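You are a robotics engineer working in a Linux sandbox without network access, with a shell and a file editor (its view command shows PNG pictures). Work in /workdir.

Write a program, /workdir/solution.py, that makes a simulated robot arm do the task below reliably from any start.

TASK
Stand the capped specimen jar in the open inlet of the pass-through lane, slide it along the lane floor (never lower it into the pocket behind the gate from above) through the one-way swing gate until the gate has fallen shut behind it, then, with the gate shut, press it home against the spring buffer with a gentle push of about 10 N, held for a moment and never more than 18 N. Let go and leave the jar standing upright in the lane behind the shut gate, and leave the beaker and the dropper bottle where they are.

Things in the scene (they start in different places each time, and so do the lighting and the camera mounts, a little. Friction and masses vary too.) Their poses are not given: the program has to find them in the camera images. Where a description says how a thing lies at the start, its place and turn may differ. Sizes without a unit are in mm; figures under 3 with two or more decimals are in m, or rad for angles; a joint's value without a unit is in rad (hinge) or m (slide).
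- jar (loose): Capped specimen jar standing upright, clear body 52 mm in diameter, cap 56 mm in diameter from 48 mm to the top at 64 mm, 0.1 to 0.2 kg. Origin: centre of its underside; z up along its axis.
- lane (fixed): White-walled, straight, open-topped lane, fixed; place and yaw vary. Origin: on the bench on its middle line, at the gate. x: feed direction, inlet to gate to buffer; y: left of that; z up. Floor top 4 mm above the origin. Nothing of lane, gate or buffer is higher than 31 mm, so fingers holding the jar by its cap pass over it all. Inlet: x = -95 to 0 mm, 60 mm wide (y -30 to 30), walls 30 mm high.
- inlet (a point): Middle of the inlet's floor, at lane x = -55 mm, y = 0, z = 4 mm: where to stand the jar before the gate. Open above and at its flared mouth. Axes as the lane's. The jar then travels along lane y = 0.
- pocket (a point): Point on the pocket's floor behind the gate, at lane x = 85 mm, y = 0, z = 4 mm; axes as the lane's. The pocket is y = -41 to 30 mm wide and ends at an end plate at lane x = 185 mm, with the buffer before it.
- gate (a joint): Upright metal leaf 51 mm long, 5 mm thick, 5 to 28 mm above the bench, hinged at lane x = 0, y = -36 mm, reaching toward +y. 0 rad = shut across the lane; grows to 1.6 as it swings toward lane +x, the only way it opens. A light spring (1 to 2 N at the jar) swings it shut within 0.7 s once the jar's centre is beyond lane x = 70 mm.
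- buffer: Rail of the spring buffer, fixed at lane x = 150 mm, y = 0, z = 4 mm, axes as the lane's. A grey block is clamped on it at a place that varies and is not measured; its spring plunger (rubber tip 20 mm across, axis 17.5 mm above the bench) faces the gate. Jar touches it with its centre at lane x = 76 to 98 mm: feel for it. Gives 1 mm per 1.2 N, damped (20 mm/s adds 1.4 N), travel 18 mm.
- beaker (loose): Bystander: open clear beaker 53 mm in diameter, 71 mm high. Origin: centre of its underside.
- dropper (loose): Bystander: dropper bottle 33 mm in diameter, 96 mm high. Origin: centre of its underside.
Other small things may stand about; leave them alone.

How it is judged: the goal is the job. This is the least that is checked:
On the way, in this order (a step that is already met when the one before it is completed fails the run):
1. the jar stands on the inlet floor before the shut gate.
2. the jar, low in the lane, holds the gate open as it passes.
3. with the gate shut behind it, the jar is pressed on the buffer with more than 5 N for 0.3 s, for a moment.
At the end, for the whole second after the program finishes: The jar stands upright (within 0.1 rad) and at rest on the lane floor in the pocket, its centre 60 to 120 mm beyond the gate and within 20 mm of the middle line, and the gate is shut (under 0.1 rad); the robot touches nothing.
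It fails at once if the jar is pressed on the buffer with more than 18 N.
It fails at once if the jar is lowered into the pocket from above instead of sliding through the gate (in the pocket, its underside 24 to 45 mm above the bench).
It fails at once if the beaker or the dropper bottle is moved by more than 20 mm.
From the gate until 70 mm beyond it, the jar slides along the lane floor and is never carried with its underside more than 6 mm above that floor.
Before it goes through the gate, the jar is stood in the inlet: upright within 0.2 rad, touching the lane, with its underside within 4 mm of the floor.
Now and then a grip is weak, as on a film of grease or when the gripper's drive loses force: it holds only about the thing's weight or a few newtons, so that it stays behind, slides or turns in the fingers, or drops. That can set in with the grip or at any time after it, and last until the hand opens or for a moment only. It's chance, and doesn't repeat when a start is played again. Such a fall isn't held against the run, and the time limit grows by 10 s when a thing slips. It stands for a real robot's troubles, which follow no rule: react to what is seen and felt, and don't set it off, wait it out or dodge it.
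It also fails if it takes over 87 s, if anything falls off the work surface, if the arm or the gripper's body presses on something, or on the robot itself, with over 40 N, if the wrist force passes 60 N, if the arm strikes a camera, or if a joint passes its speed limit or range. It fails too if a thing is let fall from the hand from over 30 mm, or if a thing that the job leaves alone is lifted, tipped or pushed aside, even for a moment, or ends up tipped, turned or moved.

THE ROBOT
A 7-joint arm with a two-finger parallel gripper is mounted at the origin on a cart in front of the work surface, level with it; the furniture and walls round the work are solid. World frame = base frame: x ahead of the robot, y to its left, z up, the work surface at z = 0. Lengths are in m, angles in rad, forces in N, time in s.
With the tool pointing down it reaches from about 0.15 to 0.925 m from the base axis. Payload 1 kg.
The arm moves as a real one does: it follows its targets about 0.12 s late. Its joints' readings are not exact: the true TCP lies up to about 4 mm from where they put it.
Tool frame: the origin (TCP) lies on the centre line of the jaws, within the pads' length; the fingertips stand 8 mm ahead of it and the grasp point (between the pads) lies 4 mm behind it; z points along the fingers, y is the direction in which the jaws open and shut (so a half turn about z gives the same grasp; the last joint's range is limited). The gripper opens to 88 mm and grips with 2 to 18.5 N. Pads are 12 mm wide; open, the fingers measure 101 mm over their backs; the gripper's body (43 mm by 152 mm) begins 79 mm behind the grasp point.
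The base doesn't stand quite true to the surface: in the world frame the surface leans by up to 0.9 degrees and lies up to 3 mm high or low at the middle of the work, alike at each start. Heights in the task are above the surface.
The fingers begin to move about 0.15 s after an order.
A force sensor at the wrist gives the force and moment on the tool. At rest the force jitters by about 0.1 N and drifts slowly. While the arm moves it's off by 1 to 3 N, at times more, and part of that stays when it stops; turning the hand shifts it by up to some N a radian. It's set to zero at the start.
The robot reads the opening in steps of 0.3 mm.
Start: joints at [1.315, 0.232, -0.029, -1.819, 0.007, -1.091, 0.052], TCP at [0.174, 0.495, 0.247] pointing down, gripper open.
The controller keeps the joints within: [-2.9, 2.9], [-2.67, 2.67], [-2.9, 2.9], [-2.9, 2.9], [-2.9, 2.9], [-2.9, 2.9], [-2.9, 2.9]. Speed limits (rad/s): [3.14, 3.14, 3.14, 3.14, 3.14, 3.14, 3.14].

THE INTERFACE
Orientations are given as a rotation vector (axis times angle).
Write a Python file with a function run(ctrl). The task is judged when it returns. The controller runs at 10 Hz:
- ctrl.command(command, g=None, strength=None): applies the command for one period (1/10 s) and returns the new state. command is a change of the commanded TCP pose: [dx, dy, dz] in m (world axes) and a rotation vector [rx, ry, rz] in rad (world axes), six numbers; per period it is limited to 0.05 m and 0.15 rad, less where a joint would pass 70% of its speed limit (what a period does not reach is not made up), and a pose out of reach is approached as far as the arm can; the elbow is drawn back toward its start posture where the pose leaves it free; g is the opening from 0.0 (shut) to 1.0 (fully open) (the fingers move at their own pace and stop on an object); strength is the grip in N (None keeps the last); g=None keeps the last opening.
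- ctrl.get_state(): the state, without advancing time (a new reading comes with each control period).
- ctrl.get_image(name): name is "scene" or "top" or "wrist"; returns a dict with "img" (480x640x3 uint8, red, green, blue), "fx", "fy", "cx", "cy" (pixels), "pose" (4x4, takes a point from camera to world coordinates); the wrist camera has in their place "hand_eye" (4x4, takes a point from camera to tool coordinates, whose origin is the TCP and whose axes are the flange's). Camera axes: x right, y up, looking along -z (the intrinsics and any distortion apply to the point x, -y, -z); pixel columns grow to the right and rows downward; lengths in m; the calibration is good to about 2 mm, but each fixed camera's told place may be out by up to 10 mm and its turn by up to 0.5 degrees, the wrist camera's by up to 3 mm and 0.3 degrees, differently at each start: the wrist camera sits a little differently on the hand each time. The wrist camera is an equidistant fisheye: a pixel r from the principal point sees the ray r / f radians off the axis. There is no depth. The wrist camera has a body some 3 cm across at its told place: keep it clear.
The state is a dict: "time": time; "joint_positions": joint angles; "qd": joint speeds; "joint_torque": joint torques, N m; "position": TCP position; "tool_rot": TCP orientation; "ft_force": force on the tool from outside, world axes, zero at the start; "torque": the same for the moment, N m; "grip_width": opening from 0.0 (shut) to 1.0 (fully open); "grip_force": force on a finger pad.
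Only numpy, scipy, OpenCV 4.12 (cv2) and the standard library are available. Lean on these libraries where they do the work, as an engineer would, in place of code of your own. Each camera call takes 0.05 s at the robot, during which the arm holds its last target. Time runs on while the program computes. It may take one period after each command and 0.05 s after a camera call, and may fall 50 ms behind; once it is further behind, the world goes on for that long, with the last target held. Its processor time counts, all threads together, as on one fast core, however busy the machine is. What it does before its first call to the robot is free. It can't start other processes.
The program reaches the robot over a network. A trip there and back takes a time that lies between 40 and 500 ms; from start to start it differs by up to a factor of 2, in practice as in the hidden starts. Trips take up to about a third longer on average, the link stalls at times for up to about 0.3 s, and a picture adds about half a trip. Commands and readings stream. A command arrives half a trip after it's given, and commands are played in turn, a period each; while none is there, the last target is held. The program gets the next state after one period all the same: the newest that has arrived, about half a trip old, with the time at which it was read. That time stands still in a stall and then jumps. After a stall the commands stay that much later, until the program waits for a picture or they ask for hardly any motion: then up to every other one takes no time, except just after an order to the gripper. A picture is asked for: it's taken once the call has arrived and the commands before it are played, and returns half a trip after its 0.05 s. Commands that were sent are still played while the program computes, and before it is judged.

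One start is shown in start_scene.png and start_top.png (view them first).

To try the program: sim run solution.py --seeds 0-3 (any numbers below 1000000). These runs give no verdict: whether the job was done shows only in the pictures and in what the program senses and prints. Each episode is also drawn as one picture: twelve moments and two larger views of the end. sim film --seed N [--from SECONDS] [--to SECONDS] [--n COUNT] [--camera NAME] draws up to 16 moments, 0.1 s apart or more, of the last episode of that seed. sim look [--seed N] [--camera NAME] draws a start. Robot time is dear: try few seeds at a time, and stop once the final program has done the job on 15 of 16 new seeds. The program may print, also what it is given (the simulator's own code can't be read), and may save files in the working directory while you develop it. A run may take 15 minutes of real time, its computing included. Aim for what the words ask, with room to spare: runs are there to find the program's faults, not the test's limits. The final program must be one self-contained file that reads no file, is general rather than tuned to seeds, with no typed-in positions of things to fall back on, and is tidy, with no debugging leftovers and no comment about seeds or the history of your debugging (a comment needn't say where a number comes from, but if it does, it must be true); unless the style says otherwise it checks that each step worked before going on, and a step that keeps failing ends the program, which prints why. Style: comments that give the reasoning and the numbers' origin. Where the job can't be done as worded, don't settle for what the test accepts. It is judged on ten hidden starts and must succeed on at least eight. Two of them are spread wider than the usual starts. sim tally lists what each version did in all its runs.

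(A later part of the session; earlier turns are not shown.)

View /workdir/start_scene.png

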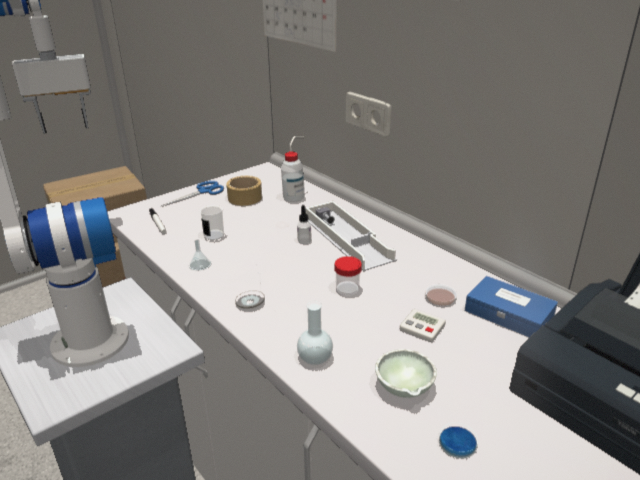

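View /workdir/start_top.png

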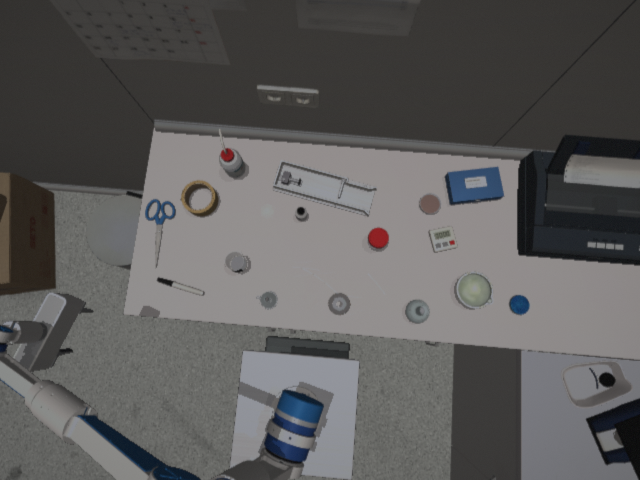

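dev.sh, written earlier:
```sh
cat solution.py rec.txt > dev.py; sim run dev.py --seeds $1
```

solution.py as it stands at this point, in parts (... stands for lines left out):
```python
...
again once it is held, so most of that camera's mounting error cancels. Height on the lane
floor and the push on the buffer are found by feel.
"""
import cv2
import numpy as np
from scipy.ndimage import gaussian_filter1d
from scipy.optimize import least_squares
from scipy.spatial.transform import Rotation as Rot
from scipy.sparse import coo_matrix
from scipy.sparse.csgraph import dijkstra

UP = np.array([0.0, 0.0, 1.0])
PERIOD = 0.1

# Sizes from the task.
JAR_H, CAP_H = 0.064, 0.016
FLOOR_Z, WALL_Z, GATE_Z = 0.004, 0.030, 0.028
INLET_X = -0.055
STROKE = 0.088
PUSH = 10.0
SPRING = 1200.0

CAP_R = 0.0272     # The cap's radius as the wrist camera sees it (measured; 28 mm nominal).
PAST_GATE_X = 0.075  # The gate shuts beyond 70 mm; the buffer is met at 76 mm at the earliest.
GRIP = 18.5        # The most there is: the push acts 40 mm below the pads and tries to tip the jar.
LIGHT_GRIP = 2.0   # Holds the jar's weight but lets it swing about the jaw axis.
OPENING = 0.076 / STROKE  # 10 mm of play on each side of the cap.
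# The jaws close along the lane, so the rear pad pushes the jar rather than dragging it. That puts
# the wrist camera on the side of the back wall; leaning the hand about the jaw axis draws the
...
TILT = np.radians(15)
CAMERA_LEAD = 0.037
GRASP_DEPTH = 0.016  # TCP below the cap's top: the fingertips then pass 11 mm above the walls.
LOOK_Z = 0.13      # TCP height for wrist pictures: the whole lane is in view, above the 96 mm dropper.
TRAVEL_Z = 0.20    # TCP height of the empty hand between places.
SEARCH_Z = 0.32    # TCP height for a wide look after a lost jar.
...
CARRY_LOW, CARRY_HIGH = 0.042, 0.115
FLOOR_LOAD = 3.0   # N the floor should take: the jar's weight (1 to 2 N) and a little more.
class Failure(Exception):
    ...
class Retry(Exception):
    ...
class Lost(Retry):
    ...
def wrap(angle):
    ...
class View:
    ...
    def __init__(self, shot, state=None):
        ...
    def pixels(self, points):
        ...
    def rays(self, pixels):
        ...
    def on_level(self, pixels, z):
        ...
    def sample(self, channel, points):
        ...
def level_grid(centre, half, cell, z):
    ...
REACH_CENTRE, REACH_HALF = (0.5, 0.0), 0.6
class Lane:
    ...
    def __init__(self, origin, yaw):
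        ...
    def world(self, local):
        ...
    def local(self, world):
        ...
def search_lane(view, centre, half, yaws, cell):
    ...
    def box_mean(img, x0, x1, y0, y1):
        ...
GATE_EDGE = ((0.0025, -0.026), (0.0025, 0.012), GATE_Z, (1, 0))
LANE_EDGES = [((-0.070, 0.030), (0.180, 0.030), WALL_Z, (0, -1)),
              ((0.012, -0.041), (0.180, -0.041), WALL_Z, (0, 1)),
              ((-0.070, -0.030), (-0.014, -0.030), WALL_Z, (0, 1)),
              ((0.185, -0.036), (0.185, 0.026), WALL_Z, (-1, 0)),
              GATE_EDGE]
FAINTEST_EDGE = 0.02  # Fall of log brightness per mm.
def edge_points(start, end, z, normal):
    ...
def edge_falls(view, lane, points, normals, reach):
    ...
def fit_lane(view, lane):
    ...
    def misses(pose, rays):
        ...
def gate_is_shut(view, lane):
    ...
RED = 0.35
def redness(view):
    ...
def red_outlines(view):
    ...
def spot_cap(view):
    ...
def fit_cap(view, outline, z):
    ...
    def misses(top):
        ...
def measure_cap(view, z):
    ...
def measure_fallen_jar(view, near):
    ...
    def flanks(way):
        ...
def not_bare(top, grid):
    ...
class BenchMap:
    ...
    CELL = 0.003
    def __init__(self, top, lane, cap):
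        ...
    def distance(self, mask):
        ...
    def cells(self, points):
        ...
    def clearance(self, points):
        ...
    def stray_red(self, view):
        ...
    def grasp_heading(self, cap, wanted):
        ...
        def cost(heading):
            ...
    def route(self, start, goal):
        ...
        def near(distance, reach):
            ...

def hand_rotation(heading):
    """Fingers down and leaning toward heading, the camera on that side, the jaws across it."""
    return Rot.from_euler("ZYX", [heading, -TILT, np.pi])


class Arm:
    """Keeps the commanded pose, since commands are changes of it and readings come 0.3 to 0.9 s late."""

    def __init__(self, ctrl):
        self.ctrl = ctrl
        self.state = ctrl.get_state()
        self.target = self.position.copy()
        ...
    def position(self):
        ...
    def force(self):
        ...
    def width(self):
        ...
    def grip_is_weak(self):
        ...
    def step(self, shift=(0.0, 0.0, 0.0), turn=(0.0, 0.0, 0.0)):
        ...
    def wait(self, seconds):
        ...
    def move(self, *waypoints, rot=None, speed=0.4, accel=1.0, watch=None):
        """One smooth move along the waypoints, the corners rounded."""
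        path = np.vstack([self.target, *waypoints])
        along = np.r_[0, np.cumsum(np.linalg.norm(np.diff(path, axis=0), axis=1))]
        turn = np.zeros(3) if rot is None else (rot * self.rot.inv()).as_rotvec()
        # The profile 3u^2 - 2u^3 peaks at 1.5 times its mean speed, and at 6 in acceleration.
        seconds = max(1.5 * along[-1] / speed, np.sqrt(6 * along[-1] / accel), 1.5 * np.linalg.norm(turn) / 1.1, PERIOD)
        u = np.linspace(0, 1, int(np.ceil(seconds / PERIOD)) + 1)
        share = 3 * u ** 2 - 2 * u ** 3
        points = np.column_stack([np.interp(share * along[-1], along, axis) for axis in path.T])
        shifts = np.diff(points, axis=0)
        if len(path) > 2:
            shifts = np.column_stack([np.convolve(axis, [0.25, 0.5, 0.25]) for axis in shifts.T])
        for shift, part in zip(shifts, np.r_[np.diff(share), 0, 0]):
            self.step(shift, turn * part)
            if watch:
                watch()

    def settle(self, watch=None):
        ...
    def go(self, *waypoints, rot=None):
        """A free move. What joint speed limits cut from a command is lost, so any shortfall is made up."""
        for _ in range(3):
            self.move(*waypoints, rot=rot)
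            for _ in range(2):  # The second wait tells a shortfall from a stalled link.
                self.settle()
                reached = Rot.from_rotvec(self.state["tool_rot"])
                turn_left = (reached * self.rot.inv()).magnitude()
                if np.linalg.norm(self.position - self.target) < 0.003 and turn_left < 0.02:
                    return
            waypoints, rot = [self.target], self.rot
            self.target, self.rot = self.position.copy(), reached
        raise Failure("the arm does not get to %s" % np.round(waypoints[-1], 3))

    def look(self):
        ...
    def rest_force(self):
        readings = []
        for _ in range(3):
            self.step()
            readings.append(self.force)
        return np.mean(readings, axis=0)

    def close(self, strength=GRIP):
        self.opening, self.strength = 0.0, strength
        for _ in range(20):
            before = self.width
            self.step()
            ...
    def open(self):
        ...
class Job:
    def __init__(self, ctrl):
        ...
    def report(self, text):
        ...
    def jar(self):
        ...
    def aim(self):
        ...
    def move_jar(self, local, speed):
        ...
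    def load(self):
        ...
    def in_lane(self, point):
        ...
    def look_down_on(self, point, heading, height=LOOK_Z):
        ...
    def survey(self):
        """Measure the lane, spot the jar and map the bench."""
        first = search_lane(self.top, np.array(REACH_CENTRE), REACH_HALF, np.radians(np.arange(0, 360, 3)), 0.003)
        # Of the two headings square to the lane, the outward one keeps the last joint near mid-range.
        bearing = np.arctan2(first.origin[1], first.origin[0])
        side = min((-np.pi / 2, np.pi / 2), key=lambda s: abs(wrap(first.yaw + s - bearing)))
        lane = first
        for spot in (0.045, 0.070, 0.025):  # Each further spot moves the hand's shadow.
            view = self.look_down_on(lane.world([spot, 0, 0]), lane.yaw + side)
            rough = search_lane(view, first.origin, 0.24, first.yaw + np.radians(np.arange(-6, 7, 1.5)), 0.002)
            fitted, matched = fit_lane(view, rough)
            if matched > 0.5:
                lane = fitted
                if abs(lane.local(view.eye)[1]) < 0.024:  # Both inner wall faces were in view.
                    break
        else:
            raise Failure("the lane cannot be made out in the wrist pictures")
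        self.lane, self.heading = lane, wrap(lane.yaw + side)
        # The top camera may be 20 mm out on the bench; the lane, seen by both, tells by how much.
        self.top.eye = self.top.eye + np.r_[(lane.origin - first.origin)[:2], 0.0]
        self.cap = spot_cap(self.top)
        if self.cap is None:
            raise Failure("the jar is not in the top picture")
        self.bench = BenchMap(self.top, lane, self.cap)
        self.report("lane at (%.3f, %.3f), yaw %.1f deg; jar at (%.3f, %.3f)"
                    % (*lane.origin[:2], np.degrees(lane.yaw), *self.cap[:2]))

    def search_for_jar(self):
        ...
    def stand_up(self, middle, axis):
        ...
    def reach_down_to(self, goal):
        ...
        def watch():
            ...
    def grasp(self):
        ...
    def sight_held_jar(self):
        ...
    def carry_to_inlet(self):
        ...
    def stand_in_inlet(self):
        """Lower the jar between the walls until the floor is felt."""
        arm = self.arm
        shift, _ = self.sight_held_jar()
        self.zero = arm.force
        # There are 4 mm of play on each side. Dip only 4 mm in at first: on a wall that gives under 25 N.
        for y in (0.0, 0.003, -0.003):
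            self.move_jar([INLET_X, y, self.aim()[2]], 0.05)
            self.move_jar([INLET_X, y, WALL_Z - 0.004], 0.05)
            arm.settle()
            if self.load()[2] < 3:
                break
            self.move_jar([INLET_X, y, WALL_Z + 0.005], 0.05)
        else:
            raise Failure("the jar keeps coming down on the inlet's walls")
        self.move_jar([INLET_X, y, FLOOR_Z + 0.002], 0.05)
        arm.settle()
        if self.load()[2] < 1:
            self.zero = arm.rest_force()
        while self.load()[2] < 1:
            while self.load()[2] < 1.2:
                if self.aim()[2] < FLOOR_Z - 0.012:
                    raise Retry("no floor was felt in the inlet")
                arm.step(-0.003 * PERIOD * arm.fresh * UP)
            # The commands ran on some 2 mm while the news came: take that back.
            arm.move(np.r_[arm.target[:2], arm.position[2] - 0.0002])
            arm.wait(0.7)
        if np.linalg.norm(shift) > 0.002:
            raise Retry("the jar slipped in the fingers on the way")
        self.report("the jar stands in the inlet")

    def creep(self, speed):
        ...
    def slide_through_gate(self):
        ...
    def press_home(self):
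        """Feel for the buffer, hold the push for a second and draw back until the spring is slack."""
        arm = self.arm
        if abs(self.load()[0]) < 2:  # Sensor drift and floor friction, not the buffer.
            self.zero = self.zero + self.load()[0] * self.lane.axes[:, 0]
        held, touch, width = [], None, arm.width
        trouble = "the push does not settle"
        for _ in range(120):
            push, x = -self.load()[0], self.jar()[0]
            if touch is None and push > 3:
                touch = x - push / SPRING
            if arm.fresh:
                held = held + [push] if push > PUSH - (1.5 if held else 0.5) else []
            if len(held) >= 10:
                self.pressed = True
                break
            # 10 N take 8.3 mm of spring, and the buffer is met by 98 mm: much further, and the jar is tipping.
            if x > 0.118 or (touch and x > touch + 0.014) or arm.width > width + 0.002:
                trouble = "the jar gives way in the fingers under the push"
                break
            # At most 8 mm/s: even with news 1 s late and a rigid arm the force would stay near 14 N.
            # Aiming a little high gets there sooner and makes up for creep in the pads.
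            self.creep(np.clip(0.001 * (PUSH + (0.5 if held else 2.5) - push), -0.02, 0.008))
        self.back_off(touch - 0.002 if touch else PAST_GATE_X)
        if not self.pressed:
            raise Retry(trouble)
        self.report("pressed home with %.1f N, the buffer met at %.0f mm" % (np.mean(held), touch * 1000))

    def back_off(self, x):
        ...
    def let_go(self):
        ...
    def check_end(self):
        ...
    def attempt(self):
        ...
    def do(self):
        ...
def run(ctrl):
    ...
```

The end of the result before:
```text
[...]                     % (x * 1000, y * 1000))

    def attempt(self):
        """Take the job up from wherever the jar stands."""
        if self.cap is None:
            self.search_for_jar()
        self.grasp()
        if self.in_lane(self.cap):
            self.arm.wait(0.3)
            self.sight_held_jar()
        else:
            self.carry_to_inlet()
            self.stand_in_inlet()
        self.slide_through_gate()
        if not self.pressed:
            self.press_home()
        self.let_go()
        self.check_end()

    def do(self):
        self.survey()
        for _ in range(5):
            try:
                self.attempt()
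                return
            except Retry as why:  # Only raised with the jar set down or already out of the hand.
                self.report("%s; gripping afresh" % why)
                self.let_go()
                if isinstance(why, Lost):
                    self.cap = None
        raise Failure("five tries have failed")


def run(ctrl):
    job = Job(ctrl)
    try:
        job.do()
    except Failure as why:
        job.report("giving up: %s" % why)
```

```bash
cd /workdir; python3 - <<'E'
s=open('solution.py').read()
def rep(a,b):
    global s
    assert s.count(a)==1,a
    s=s.replace(a,b)
rep('''from scipy.spatial.transform import Rotation as Rot
from scipy.sparse import coo_matrix
from scipy.sparse.csgraph import dijkstra
''','''from scipy.sparse import coo_matrix
from scipy.sparse.csgraph import dijkstra
from scipy.spatial.transform import Rotation as Rot
''')
rep("# Sizes from the task.","# Figures from the task, in m and N.")
rep("since commands are changes of it and readings come 0.3 to 0.9 s late.","since commands are changes of it and their effect is read some 0.6 s later.")
rep("Dip only 4 mm in at first: on a wall that gives under 25 N.","Dip only 4 mm in at first, so that a wall is met softly.")
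rep('''        while self.load()[2] < 1:
            while self.load()[2] < 1.2:
                if self.aim()[2] < FLOOR_Z - 0.012:
                    raise Retry("no floor was felt in the inlet")
                arm.step(-0.003 * PERIOD * arm.fresh * UP)
            # The commands ran on some 2 mm while the news came: take that back.
            arm.move(np.r_[arm.target[:2], arm.position[2] - 0.0002])
            arm.wait(0.7)
''','''        for _ in range(3):
            while self.load()[2] < 1.2 and self.aim()[2] > FLOOR_Z - 0.010:
                arm.step(-0.003 * PERIOD * arm.fresh * UP)
            # The commands ran on some 2 mm while the news came: take that back.
            arm.move(np.r_[arm.target[:2], arm.position[2] - 0.0002])
            arm.wait(0.7)
            if self.load()[2] > 1:
                break
        else:
            raise Retry("no floor was felt in the inlet")
''')
rep('''            # At most 8 mm/s: even with news 1 s late and a rigid arm the force would stay near 14 N.
''','''            # Spring and arm together give about 0.8 N per mm, so at 8 mm/s even news that comes
            # a full second late would let the force reach only about 15 N.
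''')
rep("        seconds = max(1.5 * along[-1] / speed, np.sqrt(6 * along[-1] / accel), 1.5 * np.linalg.norm(turn) / 1.1, PERIOD)","        seconds = max(1.5 * along[-1] / speed, np.sqrt(6 * along[-1] / accel),\n                      1.5 * np.linalg.norm(turn) / TURN_SPEED, PERIOD)")
rep("PERIOD = 0.1\n","PERIOD = 0.1\nTURN_SPEED = 1.1  # rad/s, below the controller's 0.15 rad per period.\n")
rep("CAP_R = 0.0272     #","CAP_R = 0.0272     #")
open('solution.py','w').write(s)
E
sim run solution.py --seeds 100-107
```

```text
seed 100: ran (42.58 s, 1.07 s of it while the program computed)
  peaks (forces smoothed over 0.04 s; joint_speed as a share of its limit): {'wrist_N': 11.08, 'joint_speed': 0.26}
  printed:
      5.6 s  lane at (0.576, -0.126), yaw 73.5 deg; jar at (0.366, -0.250)
     22.3 s  the jar stands in the inlet
     28.8 s  the gate has fallen shut behind the jar
     38.4 s  pressed home with 9.9 N, the buffer met at 98 mm
     41.1 s  done: the jar stands at lane x = 96 mm, y = -0 mm, and the gate is shut
seed 101: ran (43.02 s, 1.12 s of it while the program computed)
  peaks (forces smoothed over 0.04 s; joint_speed as a share of its limit): {'wrist_N': 10.05, 'joint_speed': 0.24}
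  printed:
      5.3 s  lane at (0.577, -0.069), yaw 92.7 deg; jar at (0.424, 0.331)
     26.3 s  the jar stands in the inlet
     32.7 s  the gate has fallen shut behind the jar
     39.4 s  pressed home with 9.8 N, the buffer met at 83 mm
     41.6 s  done: the jar stands at lane x = 84 mm, y = -1 mm, and the gate is shut
seed 102: ran (42.2 s, 1.09 s of it while the program computed)
  peaks (forces smoothed over 0.04 s; joint_speed as a share of its limit): {'wrist_N': 11.33, 'joint_speed': 0.22}
  printed:
      7.0 s  lane at (0.665, -0.031), yaw 82.5 deg; jar at (0.527, 0.024)
     23.6 s  the jar stands in the inlet
     29.9 s  the gate has fallen shut behind the jar
     38.6 s  pressed home with 9.8 N, the buffer met at 92 mm
     40.8 s  done: the jar stands at lane x = 90 mm, y = 0 mm, and the gate is shut
seed 103: ran (48.53 s, 1.02 s of it while the program computed)
  peaks (forces smoothed over 0.04 s; joint_speed as a share of its limit): {'wrist_N': 10.37, 'joint_speed': 0.49}
  printed:
      5.4 s  lane at (0.555, -0.159), yaw 101.7 deg; jar at (0.465, 0.174)
     24.2 s  the jar slipped in the fingers on the way; gripping afresh
     36.8 s  the gate has fallen shut behind the jar
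     44.8 s  pressed home with 10.0 N, the buffer met at 95 mm
     47.1 s  done: the jar stands at lane x = 96 mm, y = 1 mm, and the gate is shut
seed 104: ran (10.16 s, 0.92 s of it while the program computed)
  peaks (forces smoothed over 0.04 s; joint_speed as a share of its limit): {'wrist_N': 0.62, 'joint_speed': 0.23}
  printed:
      8.7 s  giving up: the lane cannot be made out in the wrist pictures
seed 105: ran (43.02 s, 1.12 s of it while the program computed)
  peaks (forces smoothed over 0.04 s; joint_speed as a share of its limit): {'wrist_N': 11.22, 'joint_speed': 0.35}
  printed:
      5.4 s  lane at (0.633, -0.067), yaw 89.9 deg; jar at (0.462, 0.201)
     25.4 s  the jar stands in the inlet
     31.8 s  the gate has fallen shut behind the jar
     39.3 s  pressed home with 9.9 N, the buffer met at 85 mm
     41.6 s  done: the jar stands at lane x = 86 mm, y = -0 mm, and the gate is shut
seed 106: ran (44.88 s, 0.98 s of it while the program computed)
  peaks (forces smoothed over 0.04 s; joint_speed as a share of its limit): {'wrist_N': 9.91, 'joint_speed': 0.25}
  printed:
      5.7 s  lane at (0.658, -0.155), yaw 88.2 deg; jar at (0.543, 0.062)
     25.8 s  the jar stands in the inlet
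     32.2 s  the gate has fallen shut behind the jar
     41.3 s  pressed home with 9.8 N, the buffer met at 98 mm
     43.5 s  done: the jar stands at lane x = 96 mm, y = -0 mm, and the gate is shut
seed 107: ran (42.59 s, 1.37 s of it while the program computed)
  peaks (forces smoothed over 0.04 s; joint_speed as a share of its limit): {'wrist_N': 10.97, 'joint_speed': 0.23}
  printed:
      5.9 s  lane at (0.675, -0.024), yaw 97.6 deg; jar at (0.546, 0.005)
     24.2 s  the jar stands in the inlet
     30.6 s  the gate has fallen shut behind the jar
     38.6 s  pressed home with 10.0 N, the buffer met at 88 mm
     41.1 s  done: the jar stands at lane x = 88 mm, y = 0 mm, and the gate is shut
seed 100 drawn, picture: /workdir/pics/film_29_100.png
seed 101 drawn, picture: /workdir/pics/film_29_101.png
seed 102 drawn, picture: /workdir/pics/film_29_102.png
seed 103 drawn, picture: /workdir/pics/film_29_103.png
seed 104 drawn, picture: /workdir/pics/film_29_104.png
seed 105 drawn, picture: /workdir/pics/film_29_105.png
seed 106 drawn, picture: /workdir/pics/film_29_106.png
seed 107 drawn, picture: /workdir/pics/film_29_107.png
8 run
```

```bash
cd /workdir; bash dev.sh 104; cat > t7.py <<'E'
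from solution import *
import pickle,glob,sys
log,img=pickle.load(open(sys.argv[1] if len(sys.argv)>1 else sorted(glob.glob('d/run_*'))[-1],'rb'))
top=View(img[0][1]);L=search_lane(top,np.array(REACH_CENTRE),REACH_HALF,np.radians(np.arange(0,360,3)),.003);print(L.origin,np.degrees(L.yaw))
ims=[]
def draw(v,L,im,col):
    for e in LANE_EDGES:
        for p in v.pixels(L.world(edge_points(*e)[0])): cv2.circle(im,tuple(int(round(x*1.5)) for x in p+.17),1,col,-1)
for n,i,s in img[:4]:
    v=View(i,s);im=cv2.resize(np.clip(v.rgb[...,::-1]*1.4,0,255).astype('u1'),None,fx=1.5,fy=1.5)
    if n=='wrist':
        r=search_lane(v,L.origin,0.24,L.yaw+np.radians(np.arange(-6,7,1.5)),0.002);f,m=fit_lane(v,r)
        print(r.origin,np.degrees(r.yaw),f.origin,np.degrees(f.yaw),m,f.local(v.eye))
        if len(ims)<3: draw(v,f,im,(0,255,0))
    else: draw(v,L,im,(0,0,255))
    ims.append(im)
cv2.imwrite('m.png',np.vstack([np.hstack(ims[:2]),np.hstack(ims[2:4])]))
E
python3 t7.py
```

View /workdir/m.png

```text
seed 104: ran (10.8 s, 1.54 s of it while the program computed)
  peaks (forces smoothed over 0.04 s; joint_speed as a share of its limit): {'wrist_N': 0.62, 'joint_speed': 0.23}
  printed:
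      9.3 s  giving up: the lane cannot be made out in the wrist pictures
    d/run_17992271440.pkl
seed 104 drawn, picture: /workdir/pics/film_30_104.png
1 run
[ 0.57466231 -0.10386308  0.        ] 75.0
[ 0.60134162 -0.1033999   0.        ] 78.00000000000001 [ 0.59479121 -0.11319985  0.02083318] 76.48301320711964 0.0 [0.04920575 0.0201388  0.2641064 ]
[ 0.59986676 -0.10168681  0.        ] 76.5 [ 0.59498428 -0.11101954  0.02054466] 76.48048187235932 0.1111111111111111 [0.07200112 0.01914405 0.26441374]
[ 0.59939986 -0.10363155  0.        ] 76.5 [ 0.59445167 -0.11543818  0.02102527] 76.46872768232791 0.0 [0.03158894 0.02085841 0.26391386]
```

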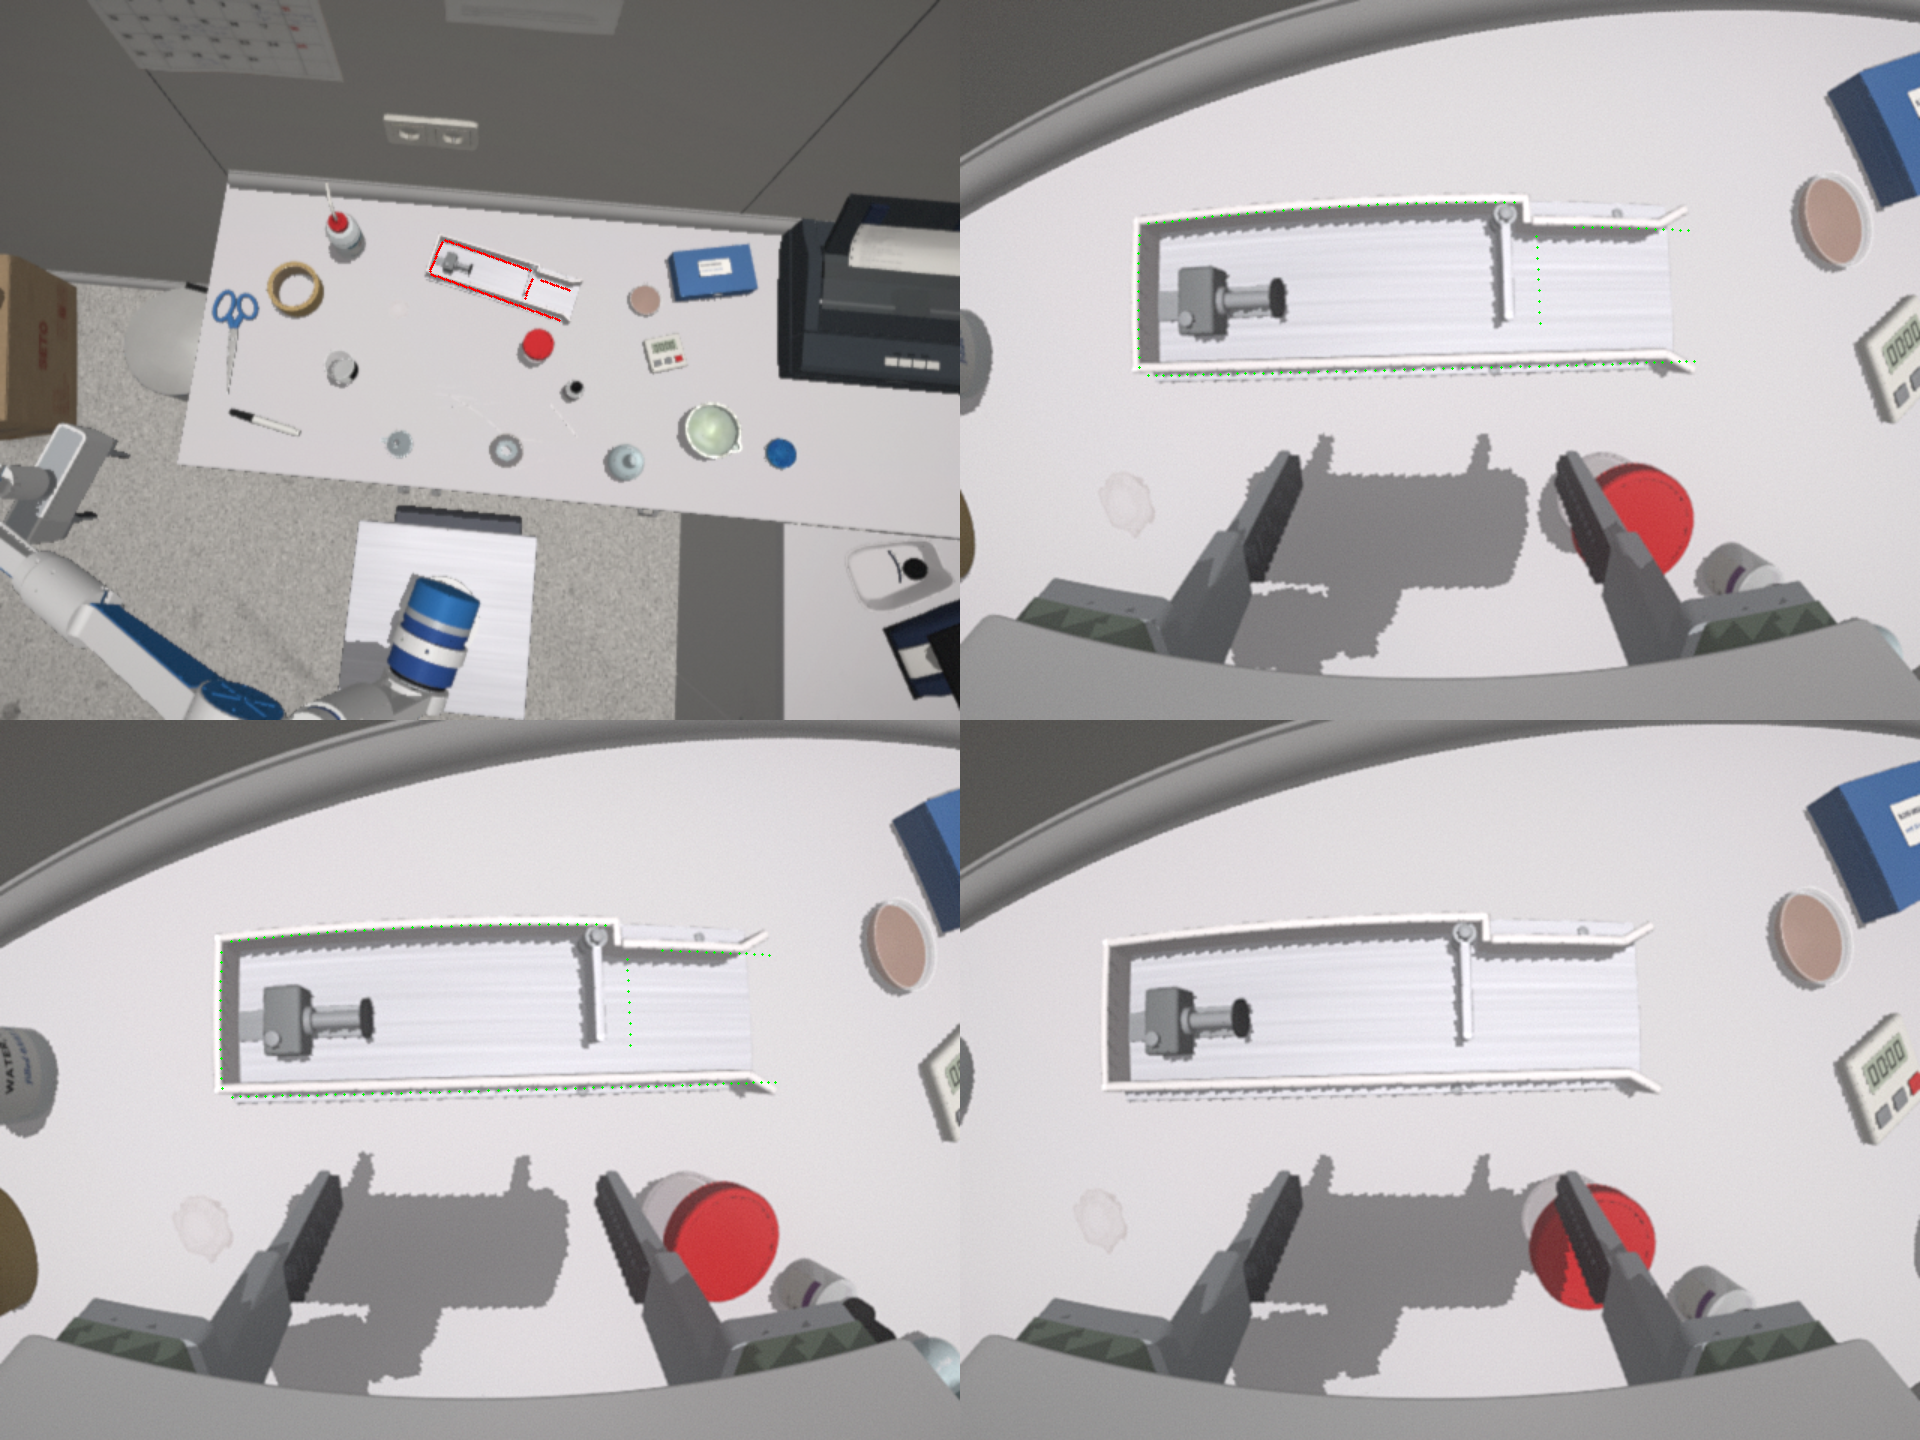

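```bash
cd /workdir; python3 - <<'E'
s=open('solution.py').read()
a=s.index("        for spot in (0.045, 0.070"); b=s.index('''        else:
            raise Failure("the lane cannot''')
s=s[:a]+'''        # Both walls' inner faces show only from near the middle line, so each look aims by the one
        # before. The later spots along the lane move the hand's shadow.
        for spot in (0.045, 0.045, 0.070, 0.025):
            view = self.look_down_on(lane.world([spot, 0, 0]), lane.yaw + side)
            lane = search_lane(view, lane.origin, 0.25, lane.yaw + np.radians(np.arange(-6, 7, 1.5)), 0.002)
            fitted, matched = fit_lane(view, lane)
            if matched > 0.5 and abs(fitted.origin[2]) < 0.015 and abs(fitted.local(view.eye)[1]) < 0.017:
                lane = fitted
                break
'''+s[b:]
s=s.replace("The top camera may be 20 mm out","The top camera may be 25 mm out")
open('solution.py','w').write(s)
E
sim run solution.py --seeds 104,200-206
```

```text
seed 104: ran (39.78 s, 1.11 s of it while the program computed)
  peaks (forces smoothed over 0.04 s; joint_speed as a share of its limit): {'wrist_N': 10.97, 'joint_speed': 0.23}
  printed:
      7.2 s  lane at (0.603, -0.102), yaw 76.5 deg; jar at (0.500, -0.126)
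     21.9 s  the jar stands in the inlet
     28.2 s  the gate has fallen shut behind the jar
     35.9 s  pressed home with 9.8 N, the buffer met at 86 mm
     38.4 s  done: the jar stands at lane x = 84 mm, y = 0 mm, and the gate is shut
seed 200: ran (41.95 s, 1.61 s of it while the program computed)
  peaks (forces smoothed over 0.04 s; joint_speed as a share of its limit): {'wrist_N': 11.32, 'joint_speed': 0.23}
  printed:
      6.0 s  lane at (0.612, -0.087), yaw 78.5 deg; jar at (0.511, -0.069)
     22.9 s  the jar stands in the inlet
     29.4 s  the gate has fallen shut behind the jar
     37.6 s  pressed home with 9.9 N, the buffer met at 89 mm
     40.5 s  done: the jar stands at lane x = 88 mm, y = 0 mm, and the gate is shut
seed 201: ran (44.18 s, 1.27 s of it while the program computed)
  peaks (forces smoothed over 0.04 s; joint_speed as a share of its limit): {'wrist_N': 10.81, 'joint_speed': 0.29}
  printed:
      5.7 s  lane at (0.682, -0.036), yaw 92.2 deg; jar at (0.357, -0.240)
     25.0 s  the jar stands in the inlet
     31.4 s  the gate has fallen shut behind the jar
     40.2 s  pressed home with 9.8 N, the buffer met at 94 mm
     42.7 s  done: the jar stands at lane x = 92 mm, y = 1 mm, and the gate is shut
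seed 202: ran (40.16 s, 1.24 s of it while the program computed)
  peaks (forces smoothed over 0.04 s; joint_speed as a share of its limit): {'wrist_N': 9.97, 'joint_speed': 0.39}
  printed:
      5.2 s  lane at (0.644, -0.083), yaw 95.9 deg; jar at (0.474, 0.219)
     23.5 s  the jar stands in the inlet
     29.7 s  the gate has fallen shut behind the jar
     36.8 s  pressed home with 9.8 N, the buffer met at 83 mm
     38.8 s  done: the jar stands at lane x = 82 mm, y = -1 mm, and the gate is shut
seed 203: ran (49.02 s, 1.15 s of it while the program computed)
  peaks (forces smoothed over 0.04 s; joint_speed as a share of its limit): {'wrist_N': 10.85, 'joint_speed': 0.23}
  printed:
      6.0 s  lane at (0.661, -0.117), yaw 80.1 deg; jar at (0.493, -0.039)
     23.1 s  the jar stands in the inlet
     29.6 s  the grip is not firm enough for the push; gripping afresh
     37.6 s  the gate has fallen shut behind the jar
     45.2 s  pressed home with 9.9 N, the buffer met at 84 mm
     47.6 s  done: the jar stands at lane x = 82 mm, y = 1 mm, and the gate is shut
seed 204: ran (43.05 s, 1.56 s of it while the program computed)
  peaks (forces smoothed over 0.04 s; joint_speed as a share of its limit): {'wrist_N': 10.96, 'joint_speed': 0.53}
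  printed:
      5.7 s  lane at (0.668, -0.032), yaw 80.1 deg; jar at (0.430, 0.251)
     26.5 s  the jar stands in the inlet
     32.9 s  the gate has fallen shut behind the jar
     39.4 s  pressed home with 9.8 N, the buffer met at 77 mm
     41.6 s  done: the jar stands at lane x = 76 mm, y = 0 mm, and the gate is shut
seed 205: ran (39.58 s, 1.08 s of it while the program computed)
  peaks (forces smoothed over 0.04 s; joint_speed as a share of its limit): {'wrist_N': 10.79, 'joint_speed': 0.45}
  printed:
      5.3 s  lane at (0.555, -0.063), yaw 78.6 deg; jar at (0.429, -0.269)
     21.9 s  the jar stands in the inlet
     28.3 s  the gate has fallen shut behind the jar
     35.9 s  pressed home with 9.7 N, the buffer met at 86 mm
     38.2 s  done: the jar stands at lane x = 84 mm, y = -0 mm, and the gate is shut
seed 206: ran (40.54 s, 1.1 s of it while the program computed)
  peaks (forces smoothed over 0.04 s; joint_speed as a share of its limit): {'wrist_N': 10.91, 'joint_speed': 0.37}
  printed:
      5.0 s  lane at (0.652, -0.059), yaw 83.5 deg; jar at (0.435, -0.100)
     21.5 s  the jar stands in the inlet
     27.7 s  the gate has fallen shut behind the jar
     37.1 s  pressed home with 9.7 N, the buffer met at 97 mm
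     39.1 s  done: the jar stands at lane x = 95 mm, y = 0 mm, and the gate is shut
seed 104 drawn, picture: /workdir/pics/film_38_104.png
seed 200 drawn, picture: /workdir/pics/film_38_200.png
seed 201 drawn, picture: /workdir/pics/film_38_201.png
seed 202 drawn, picture: /workdir/pics/film_38_202.png
seed 203 drawn, picture: /workdir/pics/film_38_203.png
seed 204 drawn, picture: /workdir/pics/film_38_204.png
seed 205 drawn, picture: /workdir/pics/film_38_205.png
seed 206 drawn, picture: /workdir/pics/film_38_206.png
8 run
```

```bash
cd /workdir; sim run solution.py --seeds 207-215 | grep -v "drawn"; python3 - <<'E'
import cv2,glob,numpy as np
fs=[sorted(glob.glob(f'pics/film_*_{s}.png'))[-1] for s in range(200,216)]
d=[];e=[]
for f in fs:
    im=cv2.imread(f);a=im[0:225,0:300];b=im[450:675,900:1200]
    x=np.dstack([a[...,1],b[...,1],b[...,1]])[55:205,50:270]
    d.append(cv2.resize(x,(440,300),interpolation=cv2.INTER_CUBIC));e.append(cv2.resize(im[820:1040,110:520],(440,236)))
cv2.imwrite('m.png',np.vstack([np.hstack(d[i:i+4]) for i in range(0,16,4)]))
cv2.imwrite('m2.png',np.vstack([np.hstack(e[i:i+4]) for i in range(0,16,4)]))
E
```

View /workdir/m.png

View /workdir/m2.png

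```text
seed 207: ran (48.03 s, 1.13 s of it while the program computed)
  peaks (forces smoothed over 0.04 s; joint_speed as a share of its limit): {'wrist_N': 10.67, 'joint_speed': 0.59}
  printed:
      5.6 s  lane at (0.505, -0.156), yaw 91.8 deg; jar at (0.377, 0.228)
     29.7 s  the jar stands in the inlet
     36.2 s  the gate has fallen shut behind the jar
     44.0 s  pressed home with 10.2 N, the buffer met at 94 mm
     46.6 s  done: the jar stands at lane x = 95 mm, y = 0 mm, and the gate is shut
seed 208: ran (40.97 s, 1.15 s of it while the program computed)
  peaks (forces smoothed over 0.04 s; joint_speed as a share of its limit): {'wrist_N': 10.78, 'joint_speed': 0.25}
  printed:
      5.4 s  lane at (0.638, -0.104), yaw 90.8 deg; jar at (0.471, -0.130)
     21.8 s  the jar stands in the inlet
     28.1 s  the gate has fallen shut behind the jar
     37.0 s  pressed home with 10.0 N, the buffer met at 96 mm
     39.5 s  done: the jar stands at lane x = 98 mm, y = -0 mm, and the gate is shut
seed 209: ran (42.08 s, 1.13 s of it while the program computed)
  peaks (forces smoothed over 0.04 s; joint_speed as a share of its limit): {'wrist_N': 12.19, 'joint_speed': 0.22}
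  printed:
      5.2 s  lane at (0.632, -0.047), yaw 72.6 deg; jar at (0.453, 0.335)
     24.8 s  the jar stands in the inlet
     31.3 s  the gate has fallen shut behind the jar
     38.5 s  pressed home with 9.5 N, the buffer met at 80 mm
     40.7 s  done: the jar stands at lane x = 79 mm, y = -0 mm, and the gate is shut
seed 210: ran (37.36 s, 1.12 s of it while the program computed)
  peaks (forces smoothed over 0.04 s; joint_speed as a share of its limit): {'wrist_N': 10.35, 'joint_speed': 0.38}
  printed:
      5.1 s  lane at (0.505, -0.098), yaw 93.5 deg; jar at (0.356, -0.286)
     21.6 s  the jar stands in the inlet
     27.9 s  the gate has fallen shut behind the jar
     33.6 s  pressed home with 10.1 N, the buffer met at 77 mm
     35.9 s  done: the jar stands at lane x = 78 mm, y = -1 mm, and the gate is shut
seed 211: ran (39.47 s, 0.8 s of it while the program computed)
  peaks (forces smoothed over 0.04 s; joint_speed as a share of its limit): {'wrist_N': 10.11, 'joint_speed': 0.33}
  printed:
      6.8 s  lane at (0.604, -0.081), yaw 94.1 deg; jar at (0.498, -0.098)
     22.8 s  the jar stands in the inlet
     29.1 s  the gate has fallen shut behind the jar
     36.0 s  pressed home with 9.8 N, the buffer met at 84 mm
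     38.1 s  done: the jar stands at lane x = 85 mm, y = -0 mm, and the gate is shut
seed 212: ran (40.63 s, 1.12 s of it while the program computed)
  peaks (forces smoothed over 0.04 s; joint_speed as a share of its limit): {'wrist_N': 10.69, 'joint_speed': 0.3}
  printed:
      5.4 s  lane at (0.656, -0.134), yaw 99.4 deg; jar at (0.490, 0.078)
     23.6 s  the jar stands in the inlet
     29.9 s  the gate has fallen shut behind the jar
     36.8 s  pressed home with 10.1 N, the buffer met at 81 mm
     39.2 s  done: the jar stands at lane x = 81 mm, y = -1 mm, and the gate is shut
seed 213: ran (40.26 s, 1.03 s of it while the program computed)
  peaks (forces smoothed over 0.04 s; joint_speed as a share of its limit): {'wrist_N': 10.63, 'joint_speed': 0.22}
  printed:
      6.7 s  lane at (0.594, -0.027), yaw 85.6 deg; jar at (0.432, 0.034)
     22.9 s  the jar stands in the inlet
     29.2 s  the gate has fallen shut behind the jar
     36.6 s  pressed home with 9.7 N, the buffer met at 85 mm
     38.9 s  done: the jar stands at lane x = 85 mm, y = 0 mm, and the gate is shut
seed 214: ran (40.56 s, 1.47 s of it while the program computed)
  peaks (forces smoothed over 0.04 s; joint_speed as a share of its limit): {'wrist_N': 10.78, 'joint_speed': 0.42}
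  printed:
      5.2 s  lane at (0.516, 0.049), yaw 103.1 deg; jar at (0.464, -0.212)
     23.1 s  the jar stands in the inlet
     29.5 s  the gate has fallen shut behind the jar
     36.6 s  pressed home with 10.1 N, the buffer met at 88 mm
     39.1 s  done: the jar stands at lane x = 86 mm, y = -0 mm, and the gate is shut
seed 215: ran (38.2 s, 1.42 s of it while the program computed)
  peaks (forces smoothed over 0.04 s; joint_speed as a share of its limit): {'wrist_N': 10.5, 'joint_speed': 0.38}
  printed:
      5.0 s  lane at (0.514, -0.086), yaw 101.6 deg; jar at (0.403, -0.292)
     21.2 s  the jar stands in the inlet
     27.4 s  the gate has fallen shut behind the jar
     34.6 s  pressed home with 10.0 N, the buffer met at 87 mm
     36.8 s  done: the jar stands at lane x = 87 mm, y = 0 mm, and the gate is shut
9 run
```

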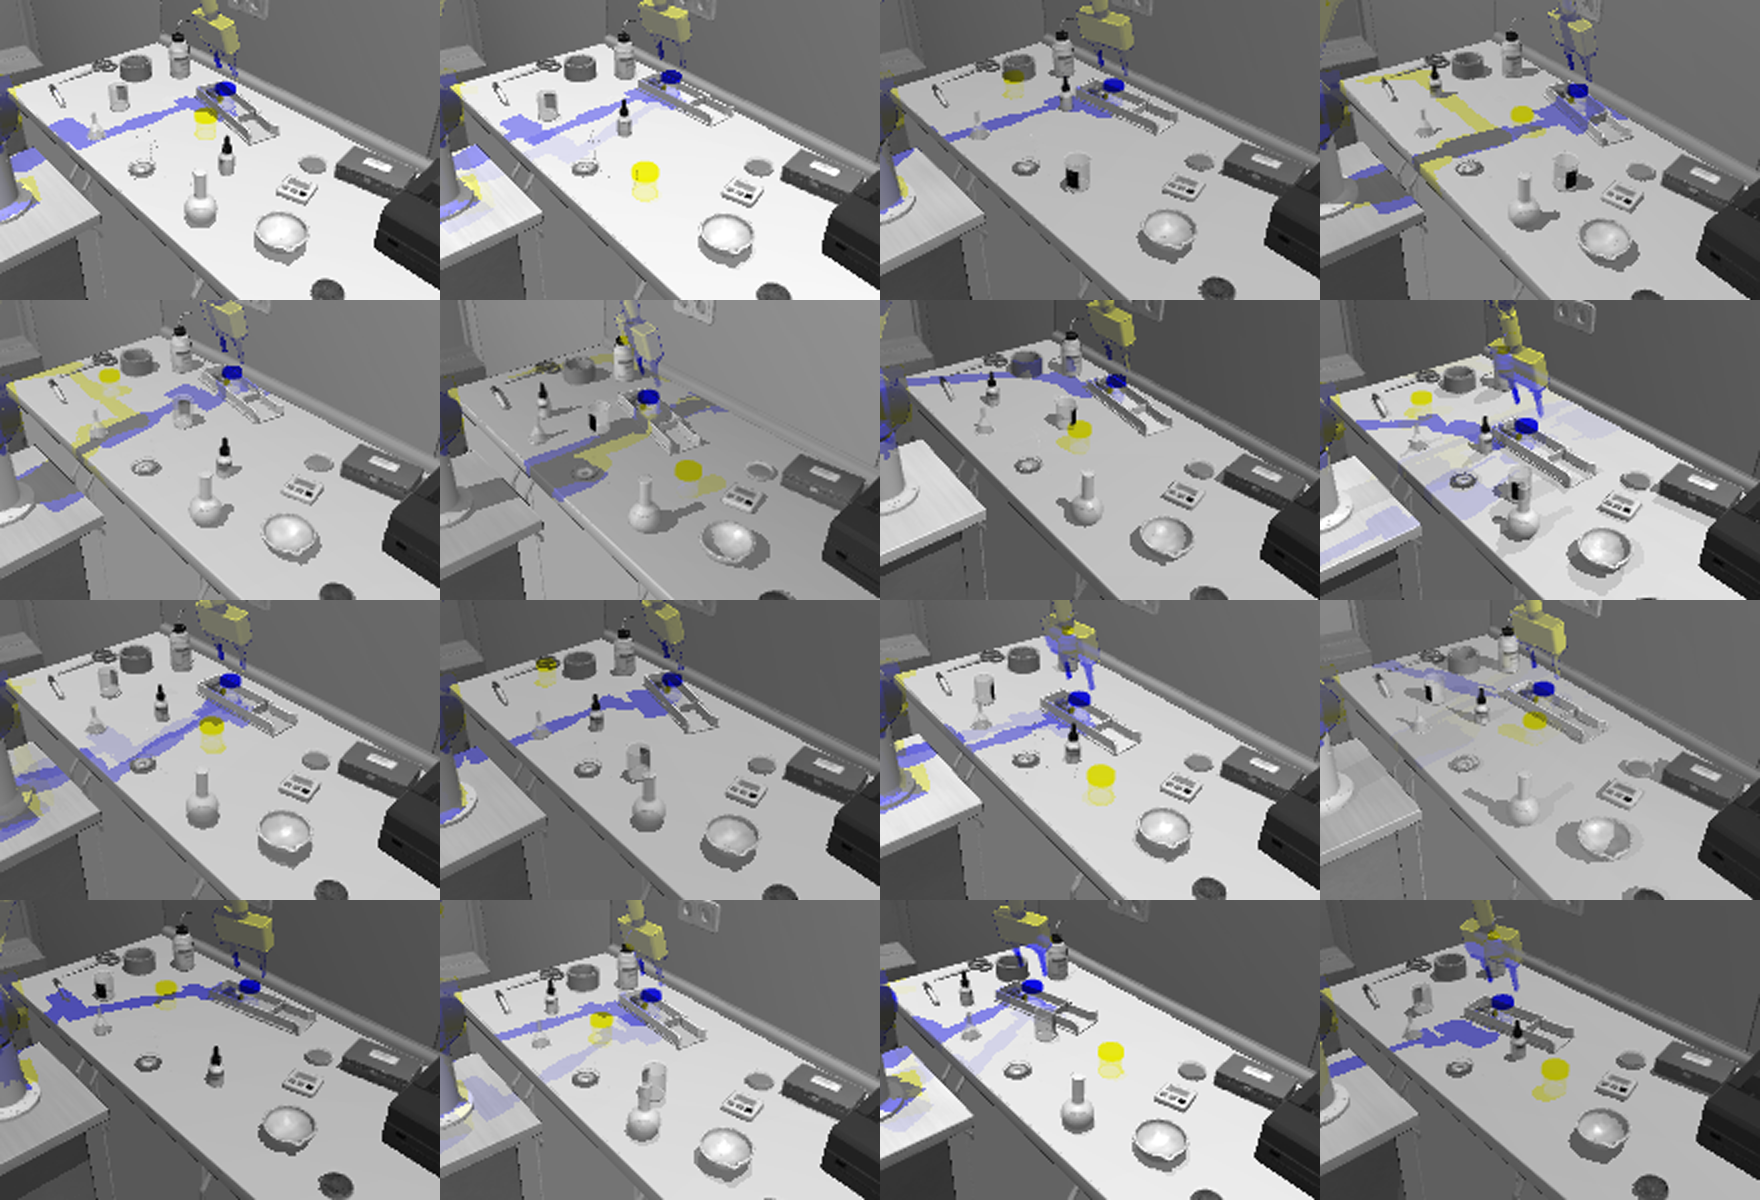

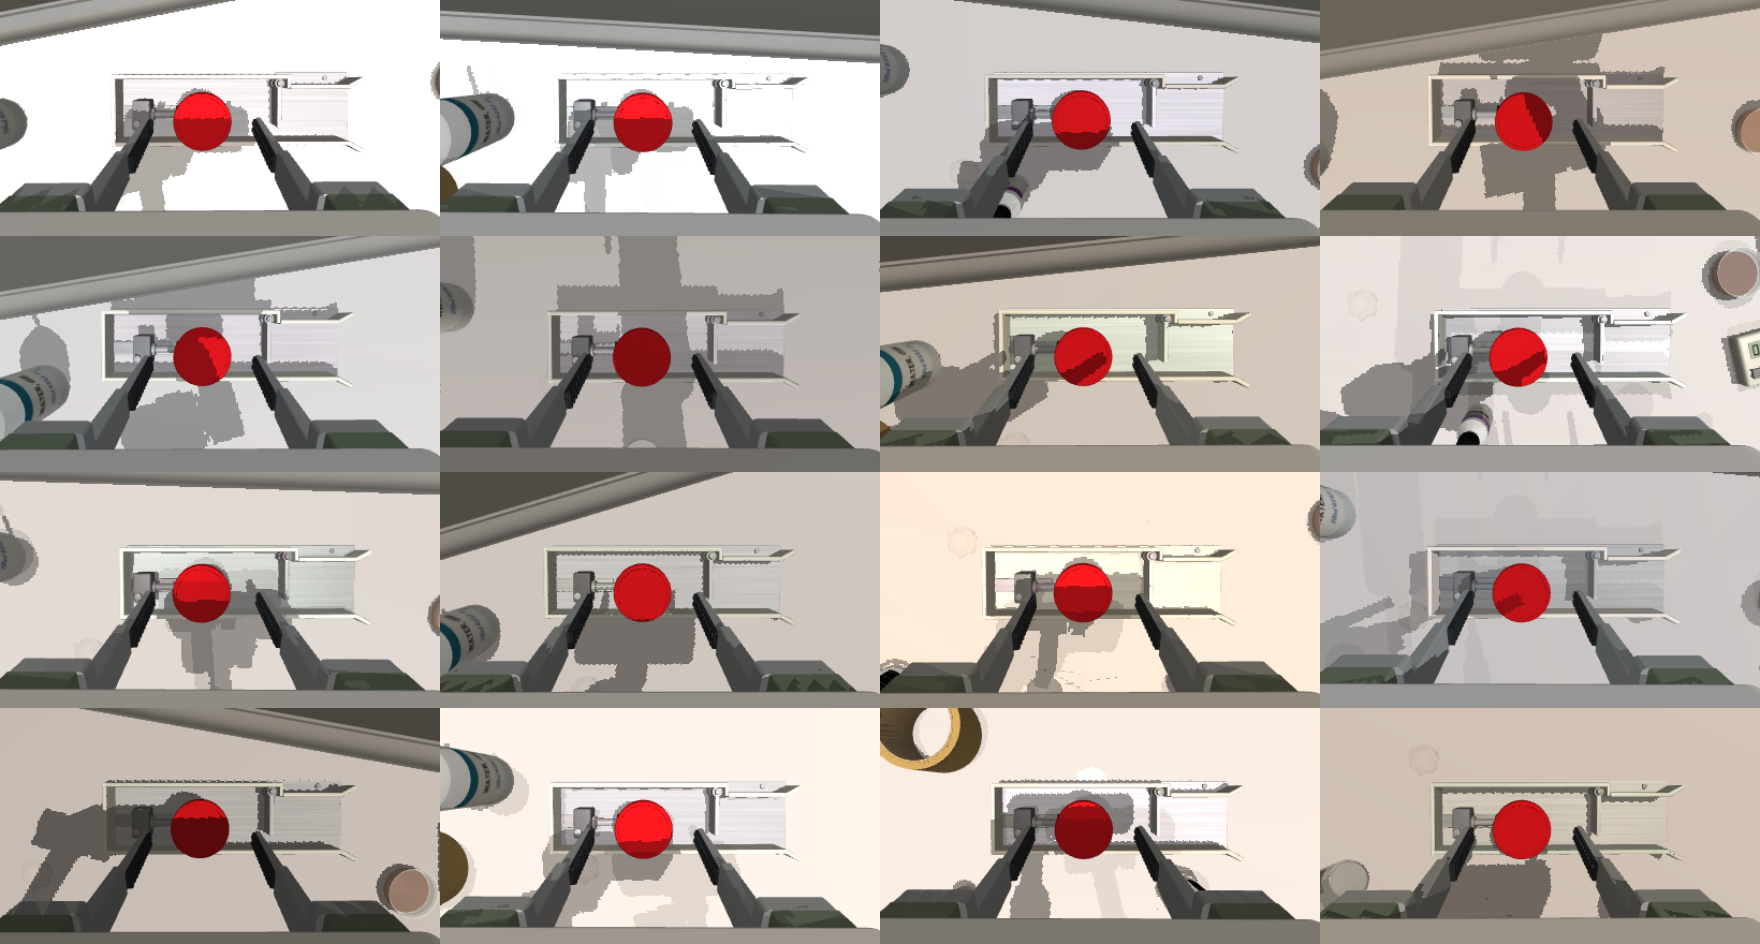

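```bash
cd /workdir; sim tally | tail -30; grep -nE "seed|debug|pickle|open\(['\"f]" solution.py; rm -f inj*.py inj.* dev.py dev.sh rec.txt t?.py p?.py per.py lib.py r.py plot.py show.py a.png m.png m2.png; wc -l solution.py; ls
```

```text
versions 1-4: 7 runs
version 5, dev.py: 6 runs, on seeds 1,3,7,25,27,29; peak wrist force 11 N, highest fall 0 mm, largest shift of a thing to be left alone 0 mm
version 6, injA.py: 1 runs, on seeds 0; peak wrist force 2 N, highest fall 7 mm, largest shift of a thing to be left alone 0 mm
version 7, injB.py: 1 runs, on seeds 9; peak wrist force 2 N, highest fall 78 mm, largest shift of a thing to be left alone 26 mm
version 8, injA.py: 1 runs, on seeds 0; peak wrist force 12 N, highest fall 20 mm, largest shift of a thing to be left alone 0 mm
version 9, injB.py: 1 runs, on seeds 32; peak wrist force 3 N, highest fall 7 mm, largest shift of a thing to be left alone 2 mm
version 10, injA.py: 1 runs, on seeds 14; peak wrist force 2 N, highest fall 30 mm, largest shift of a thing to be left alone 0 mm
version 11, injB.py: 1 runs, on seeds 0; peak wrist force 12 N, highest fall 20 mm, largest shift of a thing to be left alone 0 mm
version 12, injB.py: 1 runs, on seeds 8; peak wrist force 2 N, highest fall 26 mm, largest shift of a thing to be left alone 0 mm
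version 13, injA.py: 1 runs, on seeds 14; peak wrist force 11 N, highest fall 25 mm, largest shift of a thing to be left alone 0 mm
version 14, solution.py: 8 runs, on seeds 100-107; peak wrist force 11 N, highest fall 0 mm, largest shift of a thing to be left alone 0 mm
version 15, dev.py: 1 runs, on seeds 104; peak wrist force 1 N, highest fall 0 mm, largest shift of a thing to be left alone 0 mm
version 16, solution.py as it stands: 17 runs, on seeds 104,200-215; peak wrist force 12 N, highest fall 0 mm, largest shift of a thing to be left alone 0 mm
852 solution.py
d
looks
pics
solution.py
start_scene.png
start_top.png
```

```bash
cd /workdir; grep -oE "(def|class) \w+" solution.py | sort | uniq -d; python3 -B -c "import solution; print('ok')"
```

```text
def __init__
def misses
ok
```

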